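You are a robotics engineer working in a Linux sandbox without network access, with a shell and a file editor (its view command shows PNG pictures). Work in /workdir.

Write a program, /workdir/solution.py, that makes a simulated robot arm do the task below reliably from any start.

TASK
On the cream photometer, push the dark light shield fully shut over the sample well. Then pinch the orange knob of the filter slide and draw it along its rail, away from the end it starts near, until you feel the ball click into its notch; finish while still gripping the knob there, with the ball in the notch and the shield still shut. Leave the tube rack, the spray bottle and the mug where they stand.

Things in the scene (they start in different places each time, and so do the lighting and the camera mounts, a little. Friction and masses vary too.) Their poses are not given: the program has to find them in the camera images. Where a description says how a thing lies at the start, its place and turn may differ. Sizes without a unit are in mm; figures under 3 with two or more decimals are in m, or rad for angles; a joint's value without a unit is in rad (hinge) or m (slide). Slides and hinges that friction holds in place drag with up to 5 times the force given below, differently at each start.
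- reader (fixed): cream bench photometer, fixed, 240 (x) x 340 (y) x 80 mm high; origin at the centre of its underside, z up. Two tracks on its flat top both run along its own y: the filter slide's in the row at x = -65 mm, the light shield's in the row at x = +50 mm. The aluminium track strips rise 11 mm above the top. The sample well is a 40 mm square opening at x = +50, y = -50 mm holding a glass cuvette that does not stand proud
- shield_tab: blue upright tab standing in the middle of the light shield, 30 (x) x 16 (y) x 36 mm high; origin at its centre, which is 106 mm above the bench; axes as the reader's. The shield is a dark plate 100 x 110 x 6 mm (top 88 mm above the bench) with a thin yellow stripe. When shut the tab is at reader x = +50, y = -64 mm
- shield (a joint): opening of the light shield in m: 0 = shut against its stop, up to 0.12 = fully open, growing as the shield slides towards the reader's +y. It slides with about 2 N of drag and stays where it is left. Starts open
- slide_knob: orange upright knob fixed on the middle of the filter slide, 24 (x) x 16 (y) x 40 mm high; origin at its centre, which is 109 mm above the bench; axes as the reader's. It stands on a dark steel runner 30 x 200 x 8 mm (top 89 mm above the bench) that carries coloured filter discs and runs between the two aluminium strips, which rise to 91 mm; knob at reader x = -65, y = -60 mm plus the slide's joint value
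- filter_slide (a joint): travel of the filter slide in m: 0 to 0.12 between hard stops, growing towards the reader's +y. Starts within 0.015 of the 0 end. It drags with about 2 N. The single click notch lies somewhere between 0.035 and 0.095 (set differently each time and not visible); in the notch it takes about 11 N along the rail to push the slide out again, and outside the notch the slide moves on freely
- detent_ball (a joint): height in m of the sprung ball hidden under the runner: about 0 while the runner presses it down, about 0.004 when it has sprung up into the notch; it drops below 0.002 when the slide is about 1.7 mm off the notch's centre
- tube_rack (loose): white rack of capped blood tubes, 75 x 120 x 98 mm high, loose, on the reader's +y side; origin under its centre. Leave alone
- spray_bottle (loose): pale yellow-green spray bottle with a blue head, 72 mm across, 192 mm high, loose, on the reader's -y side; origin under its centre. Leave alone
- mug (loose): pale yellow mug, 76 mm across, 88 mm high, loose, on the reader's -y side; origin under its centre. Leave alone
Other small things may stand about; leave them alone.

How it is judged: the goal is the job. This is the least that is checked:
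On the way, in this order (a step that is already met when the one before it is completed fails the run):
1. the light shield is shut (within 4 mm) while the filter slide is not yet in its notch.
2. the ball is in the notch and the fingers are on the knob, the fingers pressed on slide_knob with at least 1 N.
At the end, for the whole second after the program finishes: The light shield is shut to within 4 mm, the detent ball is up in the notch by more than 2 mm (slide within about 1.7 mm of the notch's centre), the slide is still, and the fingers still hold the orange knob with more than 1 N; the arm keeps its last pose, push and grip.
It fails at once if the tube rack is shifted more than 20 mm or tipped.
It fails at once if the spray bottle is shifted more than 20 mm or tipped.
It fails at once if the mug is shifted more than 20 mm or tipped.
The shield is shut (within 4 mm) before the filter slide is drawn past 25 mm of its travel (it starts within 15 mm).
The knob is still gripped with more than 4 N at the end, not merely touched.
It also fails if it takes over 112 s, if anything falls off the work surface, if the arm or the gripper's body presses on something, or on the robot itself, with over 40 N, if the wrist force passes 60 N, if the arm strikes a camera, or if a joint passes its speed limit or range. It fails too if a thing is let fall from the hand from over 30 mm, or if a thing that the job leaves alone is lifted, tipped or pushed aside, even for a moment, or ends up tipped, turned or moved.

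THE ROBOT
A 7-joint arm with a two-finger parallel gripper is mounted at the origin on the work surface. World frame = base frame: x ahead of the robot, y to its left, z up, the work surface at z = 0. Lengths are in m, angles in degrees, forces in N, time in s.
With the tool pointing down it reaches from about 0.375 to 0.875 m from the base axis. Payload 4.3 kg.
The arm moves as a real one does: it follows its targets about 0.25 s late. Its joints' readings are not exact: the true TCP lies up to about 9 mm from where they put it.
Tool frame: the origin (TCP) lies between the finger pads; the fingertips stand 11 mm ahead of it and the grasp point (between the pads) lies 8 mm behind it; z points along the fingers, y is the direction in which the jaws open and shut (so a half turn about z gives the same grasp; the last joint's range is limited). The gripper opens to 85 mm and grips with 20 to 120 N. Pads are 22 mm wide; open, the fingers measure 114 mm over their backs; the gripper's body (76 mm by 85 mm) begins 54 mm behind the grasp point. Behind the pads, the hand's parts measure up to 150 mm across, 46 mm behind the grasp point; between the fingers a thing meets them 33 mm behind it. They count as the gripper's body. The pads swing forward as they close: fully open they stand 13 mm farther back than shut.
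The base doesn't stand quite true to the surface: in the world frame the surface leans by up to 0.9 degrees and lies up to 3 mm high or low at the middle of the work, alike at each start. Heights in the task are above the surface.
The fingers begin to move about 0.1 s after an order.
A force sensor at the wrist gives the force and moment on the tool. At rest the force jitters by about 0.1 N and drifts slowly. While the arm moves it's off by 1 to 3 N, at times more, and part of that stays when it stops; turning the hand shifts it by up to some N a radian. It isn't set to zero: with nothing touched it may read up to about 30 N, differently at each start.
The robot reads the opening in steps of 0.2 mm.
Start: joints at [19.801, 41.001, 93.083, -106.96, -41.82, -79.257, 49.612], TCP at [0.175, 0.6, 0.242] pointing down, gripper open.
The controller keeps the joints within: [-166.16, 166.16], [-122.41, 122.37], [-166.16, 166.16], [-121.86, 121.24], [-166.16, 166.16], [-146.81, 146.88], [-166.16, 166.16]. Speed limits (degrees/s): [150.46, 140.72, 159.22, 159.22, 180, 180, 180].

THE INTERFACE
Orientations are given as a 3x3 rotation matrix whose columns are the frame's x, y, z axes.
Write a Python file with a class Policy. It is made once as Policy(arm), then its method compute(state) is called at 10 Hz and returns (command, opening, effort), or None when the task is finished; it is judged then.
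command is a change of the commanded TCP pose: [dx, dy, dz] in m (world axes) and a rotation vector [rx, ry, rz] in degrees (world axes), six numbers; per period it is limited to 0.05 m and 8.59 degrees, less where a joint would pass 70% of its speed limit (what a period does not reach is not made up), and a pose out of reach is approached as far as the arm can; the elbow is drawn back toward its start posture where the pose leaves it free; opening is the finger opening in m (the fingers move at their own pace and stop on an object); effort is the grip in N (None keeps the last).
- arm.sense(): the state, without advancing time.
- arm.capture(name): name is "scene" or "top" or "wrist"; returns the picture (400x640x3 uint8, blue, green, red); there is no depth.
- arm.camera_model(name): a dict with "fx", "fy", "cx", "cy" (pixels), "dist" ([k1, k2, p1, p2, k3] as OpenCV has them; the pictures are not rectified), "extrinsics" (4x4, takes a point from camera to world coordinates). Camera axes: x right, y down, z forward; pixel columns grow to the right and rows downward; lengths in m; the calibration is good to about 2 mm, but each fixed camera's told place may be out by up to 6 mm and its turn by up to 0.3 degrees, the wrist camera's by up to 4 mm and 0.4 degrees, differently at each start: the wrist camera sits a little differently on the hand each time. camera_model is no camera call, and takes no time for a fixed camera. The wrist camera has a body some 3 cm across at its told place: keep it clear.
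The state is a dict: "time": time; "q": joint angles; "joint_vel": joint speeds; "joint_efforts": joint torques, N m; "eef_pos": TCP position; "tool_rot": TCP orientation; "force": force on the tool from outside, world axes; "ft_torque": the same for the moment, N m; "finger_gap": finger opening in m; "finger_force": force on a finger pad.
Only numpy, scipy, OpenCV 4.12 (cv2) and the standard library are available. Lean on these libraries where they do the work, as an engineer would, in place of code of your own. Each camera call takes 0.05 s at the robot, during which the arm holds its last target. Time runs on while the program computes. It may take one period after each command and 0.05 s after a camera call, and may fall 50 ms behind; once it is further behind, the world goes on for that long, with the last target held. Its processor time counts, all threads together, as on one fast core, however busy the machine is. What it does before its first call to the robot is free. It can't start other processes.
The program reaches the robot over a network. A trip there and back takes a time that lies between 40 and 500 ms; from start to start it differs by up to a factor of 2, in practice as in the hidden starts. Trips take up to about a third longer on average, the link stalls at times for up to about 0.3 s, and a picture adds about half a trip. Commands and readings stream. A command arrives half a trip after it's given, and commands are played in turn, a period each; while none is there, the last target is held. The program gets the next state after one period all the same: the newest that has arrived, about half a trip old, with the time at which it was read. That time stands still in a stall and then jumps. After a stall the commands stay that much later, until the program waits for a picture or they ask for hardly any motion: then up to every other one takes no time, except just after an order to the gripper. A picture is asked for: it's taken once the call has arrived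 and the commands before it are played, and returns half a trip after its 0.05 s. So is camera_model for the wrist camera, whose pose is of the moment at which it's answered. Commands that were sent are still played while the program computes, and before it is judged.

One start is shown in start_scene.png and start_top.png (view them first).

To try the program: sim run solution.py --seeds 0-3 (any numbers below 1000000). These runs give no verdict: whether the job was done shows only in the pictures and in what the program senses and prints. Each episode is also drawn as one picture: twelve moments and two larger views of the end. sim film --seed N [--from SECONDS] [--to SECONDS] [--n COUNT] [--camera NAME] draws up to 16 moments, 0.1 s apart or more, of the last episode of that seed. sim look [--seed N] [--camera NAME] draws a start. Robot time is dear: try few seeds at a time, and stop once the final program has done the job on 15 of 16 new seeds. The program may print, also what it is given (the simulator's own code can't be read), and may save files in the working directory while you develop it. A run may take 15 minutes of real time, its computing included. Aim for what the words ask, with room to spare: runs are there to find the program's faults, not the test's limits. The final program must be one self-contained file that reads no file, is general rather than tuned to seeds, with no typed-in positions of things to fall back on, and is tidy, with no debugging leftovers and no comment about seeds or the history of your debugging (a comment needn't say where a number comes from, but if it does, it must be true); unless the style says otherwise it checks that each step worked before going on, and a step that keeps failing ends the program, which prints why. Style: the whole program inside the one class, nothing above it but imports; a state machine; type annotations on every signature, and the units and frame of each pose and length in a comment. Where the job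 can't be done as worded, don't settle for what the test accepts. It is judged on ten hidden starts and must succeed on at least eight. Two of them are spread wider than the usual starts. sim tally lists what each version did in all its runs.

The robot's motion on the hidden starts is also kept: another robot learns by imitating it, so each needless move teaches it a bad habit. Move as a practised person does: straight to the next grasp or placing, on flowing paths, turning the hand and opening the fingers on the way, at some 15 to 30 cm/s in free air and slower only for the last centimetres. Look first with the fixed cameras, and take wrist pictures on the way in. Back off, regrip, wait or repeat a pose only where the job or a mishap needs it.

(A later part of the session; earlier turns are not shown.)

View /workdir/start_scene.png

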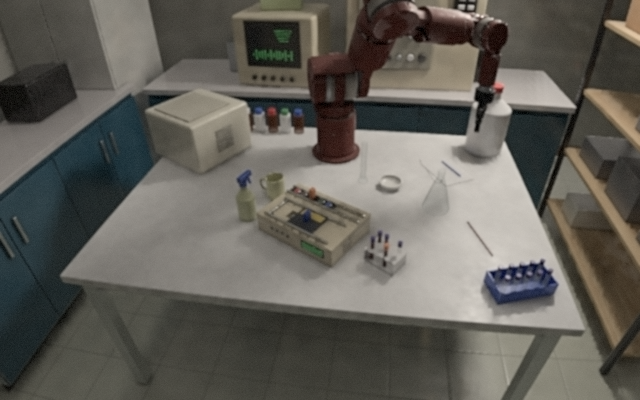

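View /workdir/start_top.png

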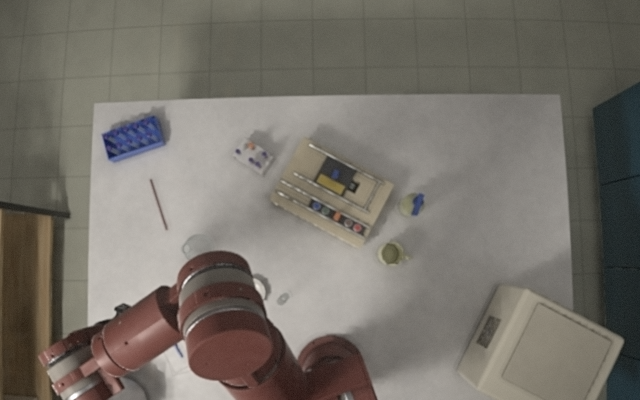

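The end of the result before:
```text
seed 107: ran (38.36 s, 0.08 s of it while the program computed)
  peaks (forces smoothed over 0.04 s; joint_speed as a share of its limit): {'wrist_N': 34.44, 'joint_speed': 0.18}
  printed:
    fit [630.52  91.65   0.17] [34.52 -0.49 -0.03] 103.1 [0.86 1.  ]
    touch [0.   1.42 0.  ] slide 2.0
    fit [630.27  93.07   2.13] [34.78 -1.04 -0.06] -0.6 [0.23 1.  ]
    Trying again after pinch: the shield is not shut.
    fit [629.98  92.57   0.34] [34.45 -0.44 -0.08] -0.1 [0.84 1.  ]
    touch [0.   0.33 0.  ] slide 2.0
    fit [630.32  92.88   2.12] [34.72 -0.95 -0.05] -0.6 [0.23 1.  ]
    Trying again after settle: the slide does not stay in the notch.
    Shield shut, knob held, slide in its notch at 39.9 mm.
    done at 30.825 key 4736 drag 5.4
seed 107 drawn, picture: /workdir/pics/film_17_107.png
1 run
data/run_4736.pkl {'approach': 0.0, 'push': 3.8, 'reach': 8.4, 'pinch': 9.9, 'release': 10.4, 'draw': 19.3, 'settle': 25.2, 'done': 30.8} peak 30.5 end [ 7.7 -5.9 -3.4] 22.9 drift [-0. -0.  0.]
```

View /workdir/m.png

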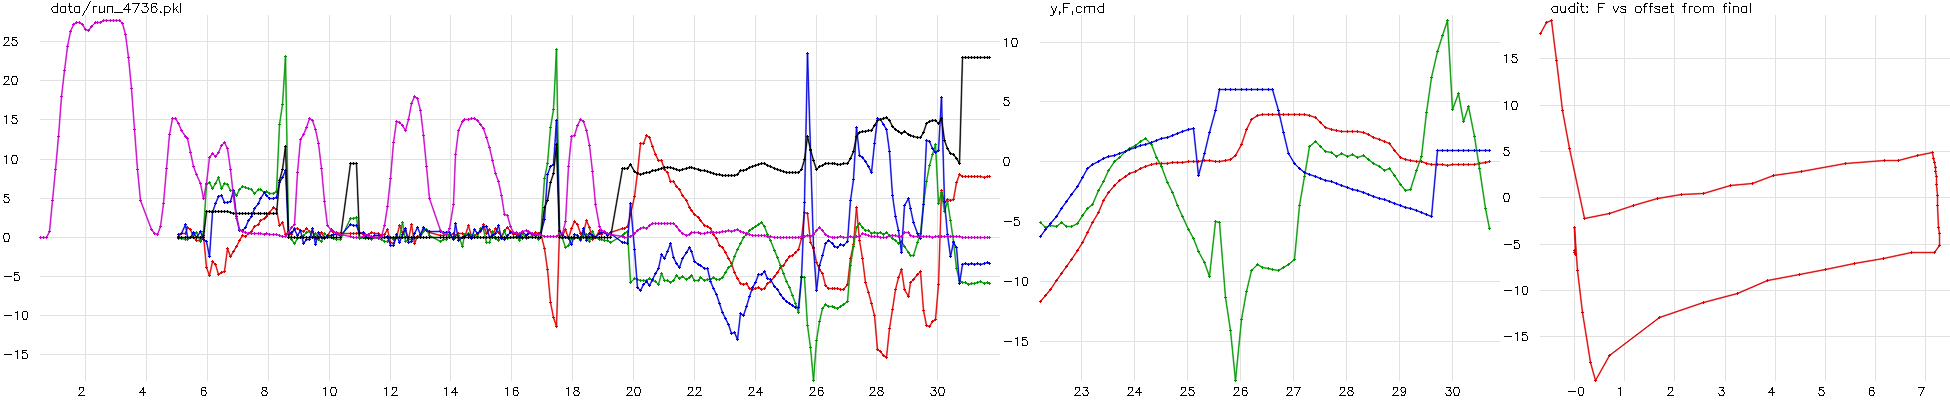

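```bash
cd /workdir; sim run solution.py --seeds 2000-2007
```

```text
seed 2000: ran (18.35 s, 0.07 s of it while the program computed)
  peaks (forces smoothed over 0.04 s; joint_speed as a share of its limit): {'wrist_N': 18.72, 'joint_speed': 0.54}
  printed:
    Shield shut, knob held, slide in its notch at 50.7 mm.
seed 2001: ran (19.37 s, 0.07 s of it while the program computed)
  peaks (forces smoothed over 0.04 s; joint_speed as a share of its limit): {'wrist_N': 14.6, 'joint_speed': 0.55}
  printed:
    Shield shut, knob held, slide in its notch at 54.2 mm.
seed 2002: ran (17.51 s, 0.07 s of it while the program computed)
  peaks (forces smoothed over 0.04 s; joint_speed as a share of its limit): {'wrist_N': 19.03, 'joint_speed': 0.5}
  printed:
    Shield shut, knob held, slide in its notch at 42.6 mm.
seed 2003: ran (17.32 s, 0.08 s of it while the program computed)
  peaks (forces smoothed over 0.04 s; joint_speed as a share of its limit): {'wrist_N': 28.3, 'joint_speed': 0.57}
  printed:
    Shield shut, knob held, slide in its notch at 42.6 mm.
seed 2004: ran (16.67 s, 0.09 s of it while the program computed)
  peaks (forces smoothed over 0.04 s; joint_speed as a share of its limit): {'wrist_N': 15.53, 'joint_speed': 0.47}
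  printed:
    Shield shut, knob held, slide in its notch at 38.3 mm.
seed 2005: ran (20.54 s, 0.08 s of it while the program computed)
  peaks (forces smoothed over 0.04 s; joint_speed as a share of its limit): {'wrist_N': 22.56, 'joint_speed': 0.19}
  printed:
    Shield shut, knob held, slide in its notch at 70.7 mm.
seed 2006: ran (24.39 s, 0.1 s of it while the program computed)
  peaks (forces smoothed over 0.04 s; joint_speed as a share of its limit): {'wrist_N': 17.44, 'joint_speed': 0.24}
  printed:
    Shield shut, knob held, slide in its notch at 92.4 mm.
seed 2007: ran (24.38 s, 0.08 s of it while the program computed)
  peaks (forces smoothed over 0.04 s; joint_speed as a share of its limit): {'wrist_N': 22.36, 'joint_speed': 0.18}
  printed:
    Shield shut, knob held, slide in its notch at 71.4 mm.
seed 2000 drawn, picture: /workdir/pics/film_25_2000.png
seed 2001 drawn, picture: /workdir/pics/film_25_2001.png
seed 2002 drawn, picture: /workdir/pics/film_25_2002.png
seed 2003 drawn, picture: /workdir/pics/film_25_2003.png
seed 2004 drawn, picture: /workdir/pics/film_25_2004.png
seed 2005 drawn, picture: /workdir/pics/film_25_2005.png
seed 2006 drawn, picture: /workdir/pics/film_25_2006.png
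seed 2007 drawn, picture: /workdir/pics/film_25_2007.png
8 run
```

View /workdir/pics/film_25_2003.png

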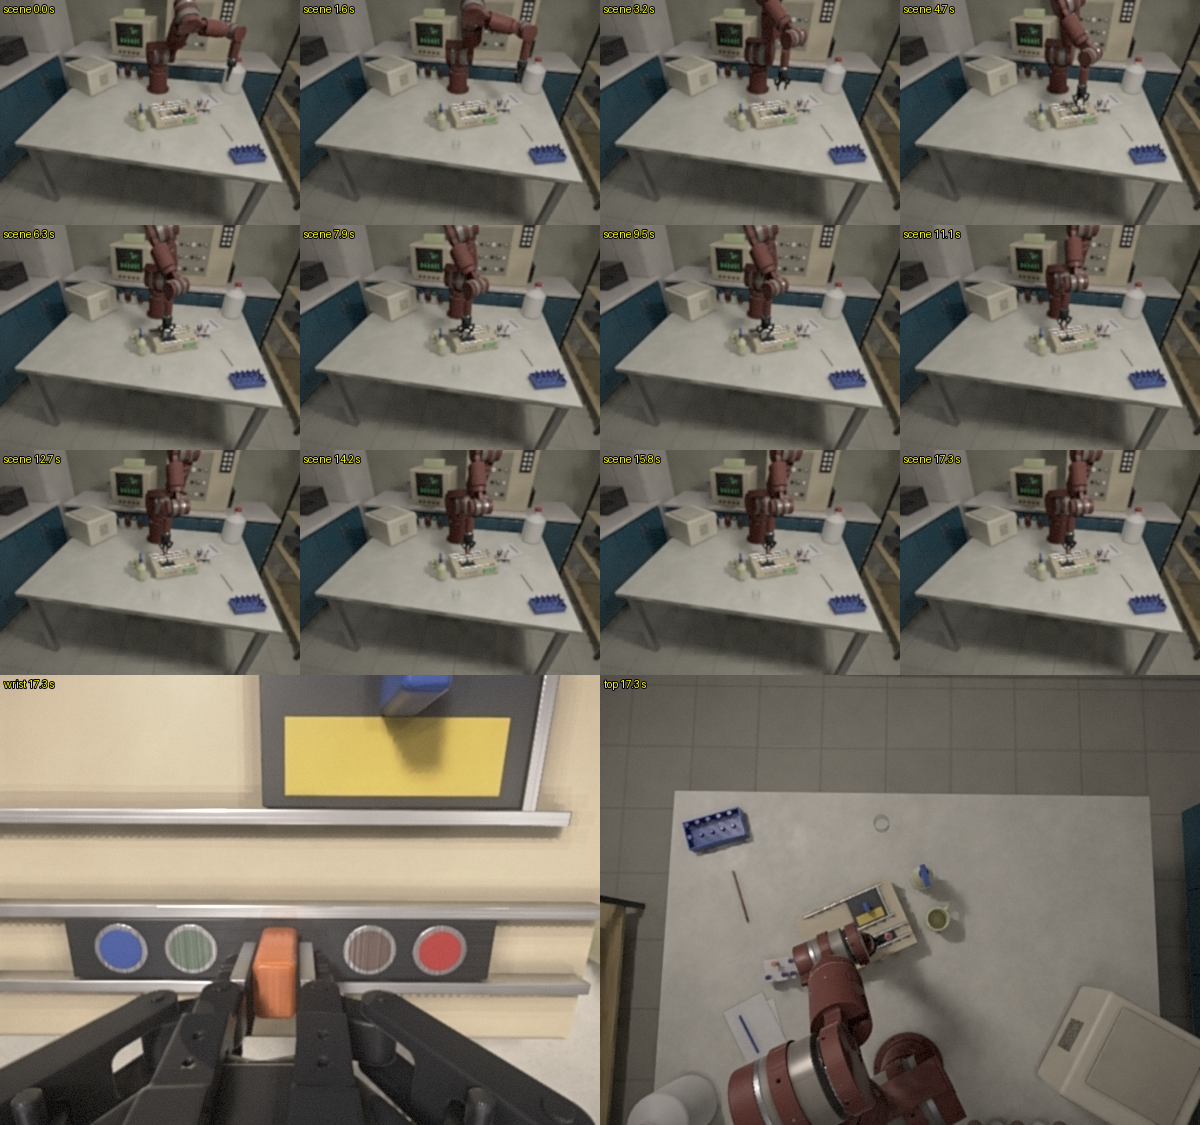

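```bash
cd /workdir; sim run solution.py --seeds 2008-2015 | grep -v drawn; python3 -c "
import cv2,numpy as np,glob
T=[cv2.resize(cv2.imread(glob.glob(f'pics/film_*_{s}.png')[0])[675:],None,fx=.55,fy=.55,interpolation=3) for s in range(2000,2016)]; T+=[T[0]*0]*2
cv2.imwrite('m.png',np.vstack([np.hstack(T[i:i+3]) for i in range(0,18,3)]))"; sim tally | tail -20
```

View /workdir/m.png

```text
seed 2008: ran (22.1 s, 0.08 s of it while the program computed)
  peaks (forces smoothed over 0.04 s; joint_speed as a share of its limit): {'wrist_N': 26.11, 'joint_speed': 0.55}
  printed:
    Shield shut, knob held, slide in its notch at 80.3 mm.
seed 2009: ran (17.68 s, 0.09 s of it while the program computed)
  peaks (forces smoothed over 0.04 s; joint_speed as a share of its limit): {'wrist_N': 17.17, 'joint_speed': 0.23}
  printed:
    Shield shut, knob held, slide in its notch at 45.9 mm.
seed 2010: ran (19.43 s, 0.07 s of it while the program computed)
  peaks (forces smoothed over 0.04 s; joint_speed as a share of its limit): {'wrist_N': 19.4, 'joint_speed': 0.54}
  printed:
    Shield shut, knob held, slide in its notch at 64.0 mm.
seed 2011: ran (20.67 s, 0.09 s of it while the program computed)
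  peaks (forces smoothed over 0.04 s; joint_speed as a share of its limit): {'wrist_N': 25.03, 'joint_speed': 0.48}
  printed:
    Shield shut, knob held, slide in its notch at 57.2 mm.
seed 2012: ran (21.78 s, 0.07 s of it while the program computed)
  peaks (forces smoothed over 0.04 s; joint_speed as a share of its limit): {'wrist_N': 29.5, 'joint_speed': 0.54}
  printed:
    Shield shut, knob held, slide in its notch at 81.7 mm.
seed 2013: ran (19.07 s, 0.07 s of it while the program computed)
  peaks (forces smoothed over 0.04 s; joint_speed as a share of its limit): {'wrist_N': 37.53, 'joint_speed': 0.55}
  printed:
    Shield shut, knob held, slide in its notch at 68.6 mm.
seed 2014: ran (21.68 s, 0.08 s of it while the program computed)
  peaks (forces smoothed over 0.04 s; joint_speed as a share of its limit): {'wrist_N': 23.73, 'joint_speed': 0.25}
  printed:
    Shield shut, knob held, slide in its notch at 94.4 mm.
seed 2015: ran (18.58 s, 0.08 s of it while the program computed)
  peaks (forces smoothed over 0.04 s; joint_speed as a share of its limit): {'wrist_N': 20.68, 'joint_speed': 0.45}
  printed:
    Shield shut, knob held, slide in its notch at 41.8 mm.
8 run
version 1, probe.py: 1 runs, on seeds 0; peak wrist force 0 N, highest fall 0 mm, largest shift of a thing to be left alone 0 mm
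version 2, probe.py: 2 runs, on seeds 0-1; peak wrist force 0 N, highest fall 0 mm, largest shift of a thing to be left alone 0 mm
version 3, probe.py: 2 runs, on seeds 0-1; peak wrist force 1 N, highest fall 0 mm, largest shift of a thing to be left alone 0 mm
version 4, probe2.py: 2 runs, on seeds 2-3; peak wrist force 60 N, highest fall 0 mm, largest shift of a thing to be left alone 0 mm
version 5, probe2.py: 1 runs, on seeds 2; peak wrist force 32 N, highest fall 0 mm, largest shift of a thing to be left alone 0 mm
version 6, dev.py: 3 runs, on seeds 2,5,7; peak wrist force 37 N, highest fall 0 mm, largest shift of a thing to be left alone 0 mm
version 7, dev.py: 3 runs, on seeds 106-107,127; peak wrist force 49 N, highest fall 0 mm, largest shift of a thing to be left alone 0 mm
version 8, dev_lag.py: 1 runs, on seeds 127; peak wrist force 46 N, highest fall 0 mm, largest shift of a thing to be left alone 0 mm
version 9, dev_fault.py: 1 runs, on seeds 107; peak wrist force 25 N, highest fall 0 mm, largest shift of a thing to be left alone 0 mm
version 10, dev_fault.py: 1 runs, on seeds 107; peak wrist force 34 N, highest fall 0 mm, largest shift of a thing to be left alone 0 mm
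version 11, solution.py as it stands: 16 runs, on seeds 2000-2015; peak wrist force 38 N, highest fall 0 mm, largest shift of a thing to be left alone 1 mm
```

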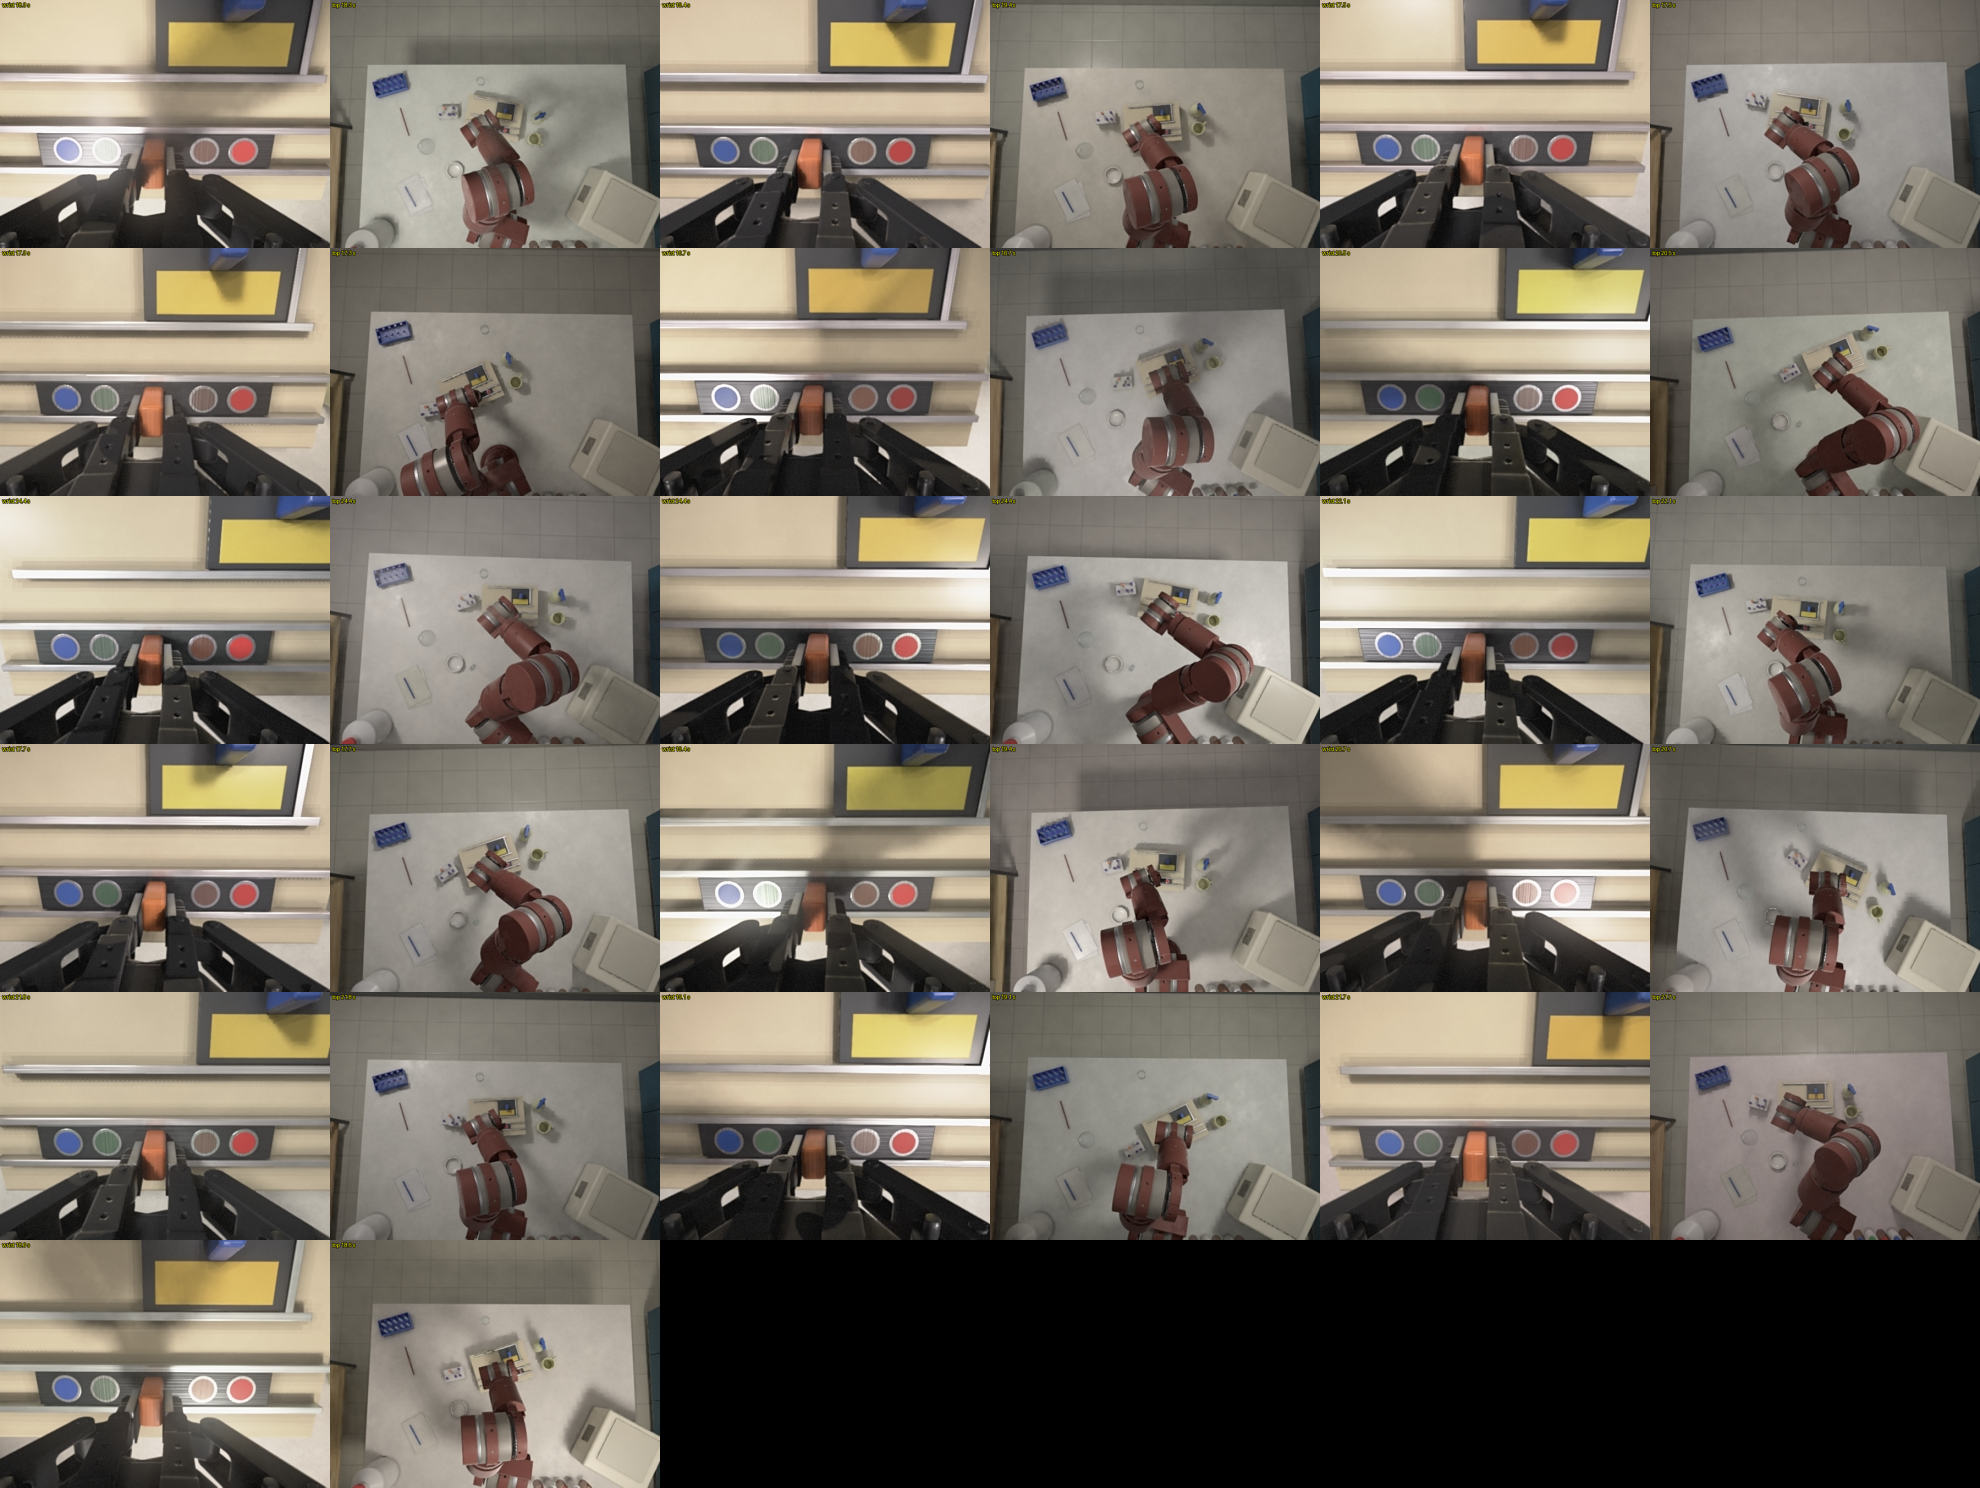

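```bash
cd /workdir; F=""; for s in 2001 2002 2003 2014; do F="$F $(sim film --seed $s --from 6.5 --to 10.5 --n 4 --camera top | grep -o '/workdir[^ ]*png')"; done; python3 - $F <<'E'
import cv2,sys,numpy as np
I=[cv2.imread(f) for f in sys.argv[1:]]; print([i.shape for i in I])
cv2.imwrite('m.png',np.vstack(I) if I[0].shape[1]>3*I[0].shape[0] else np.vstack([np.hstack(I[:2]),np.hstack(I[2:])]))
E
grep -n -i "seed\|pickle\|open(\|dbg" solution.py; sim tally | tail -1
```

View /workdir/m.png

```text
[(900, 1200, 3), (900, 1200, 3), (900, 1200, 3), (900, 1200, 3)]
version 11, solution.py as it stands: 16 runs, on seeds 2000-2015; peak wrist force 38 N, highest fall 0 mm, largest shift of a thing to be left alone 1 mm
```

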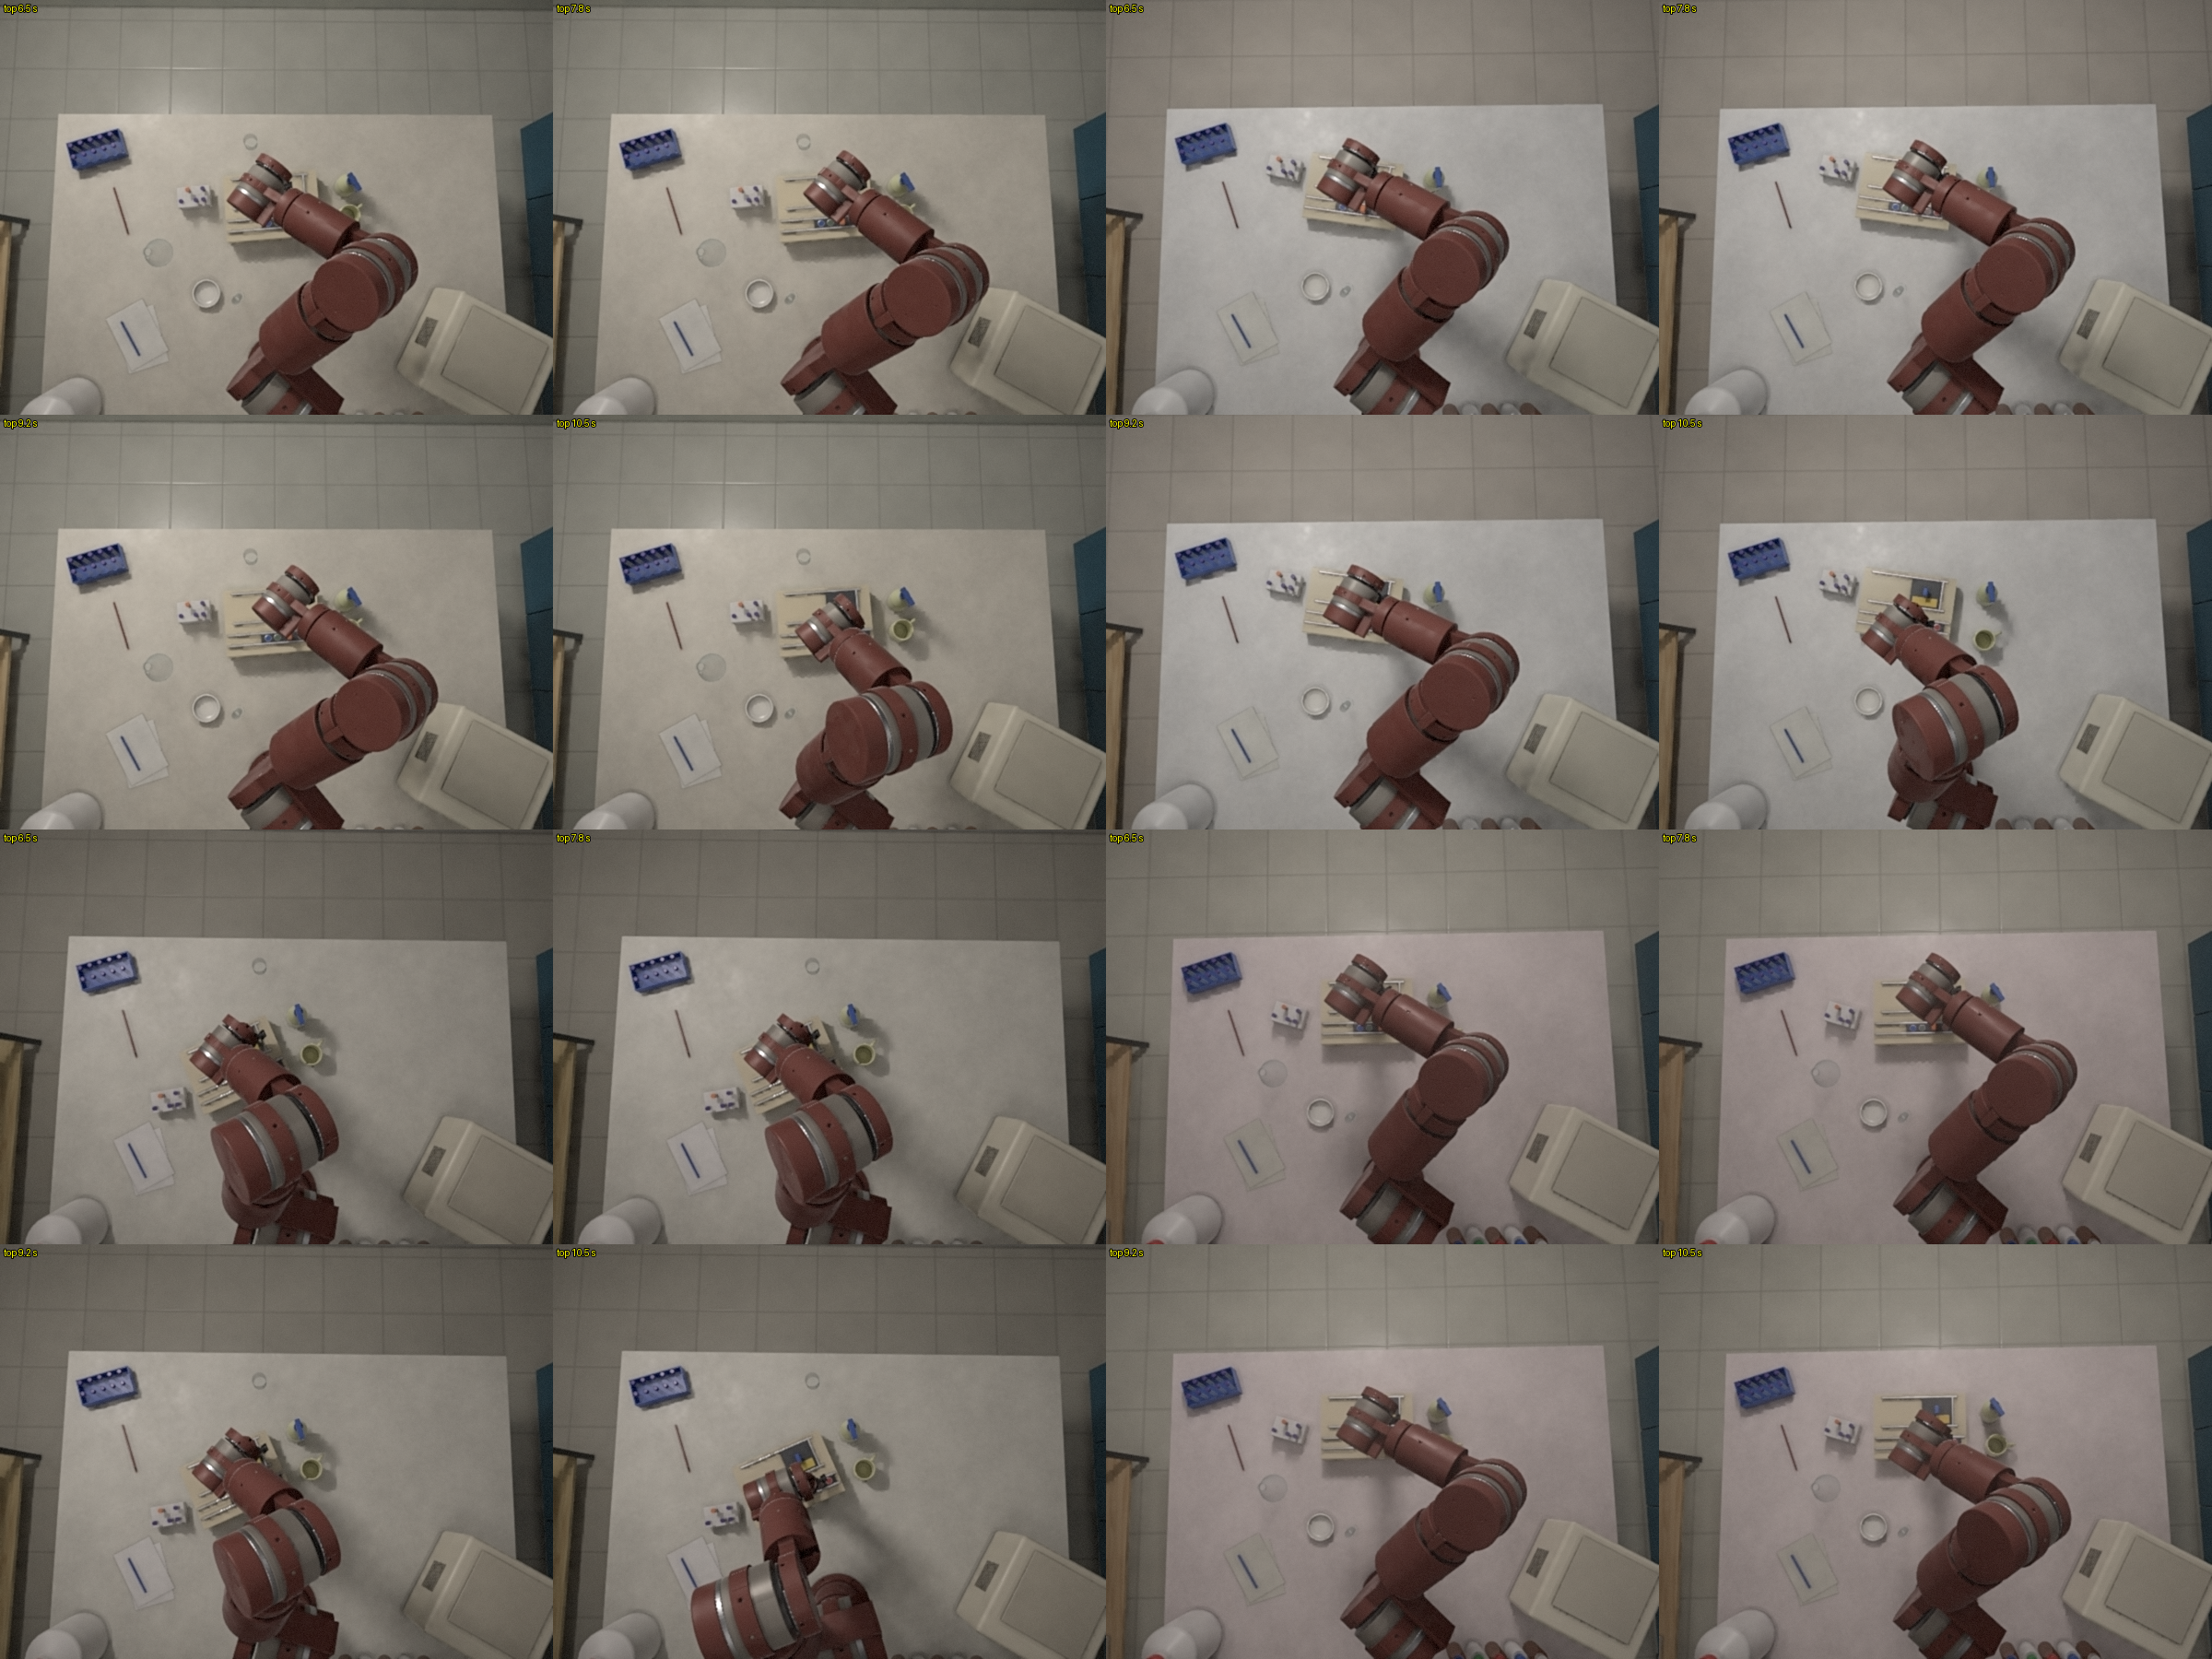

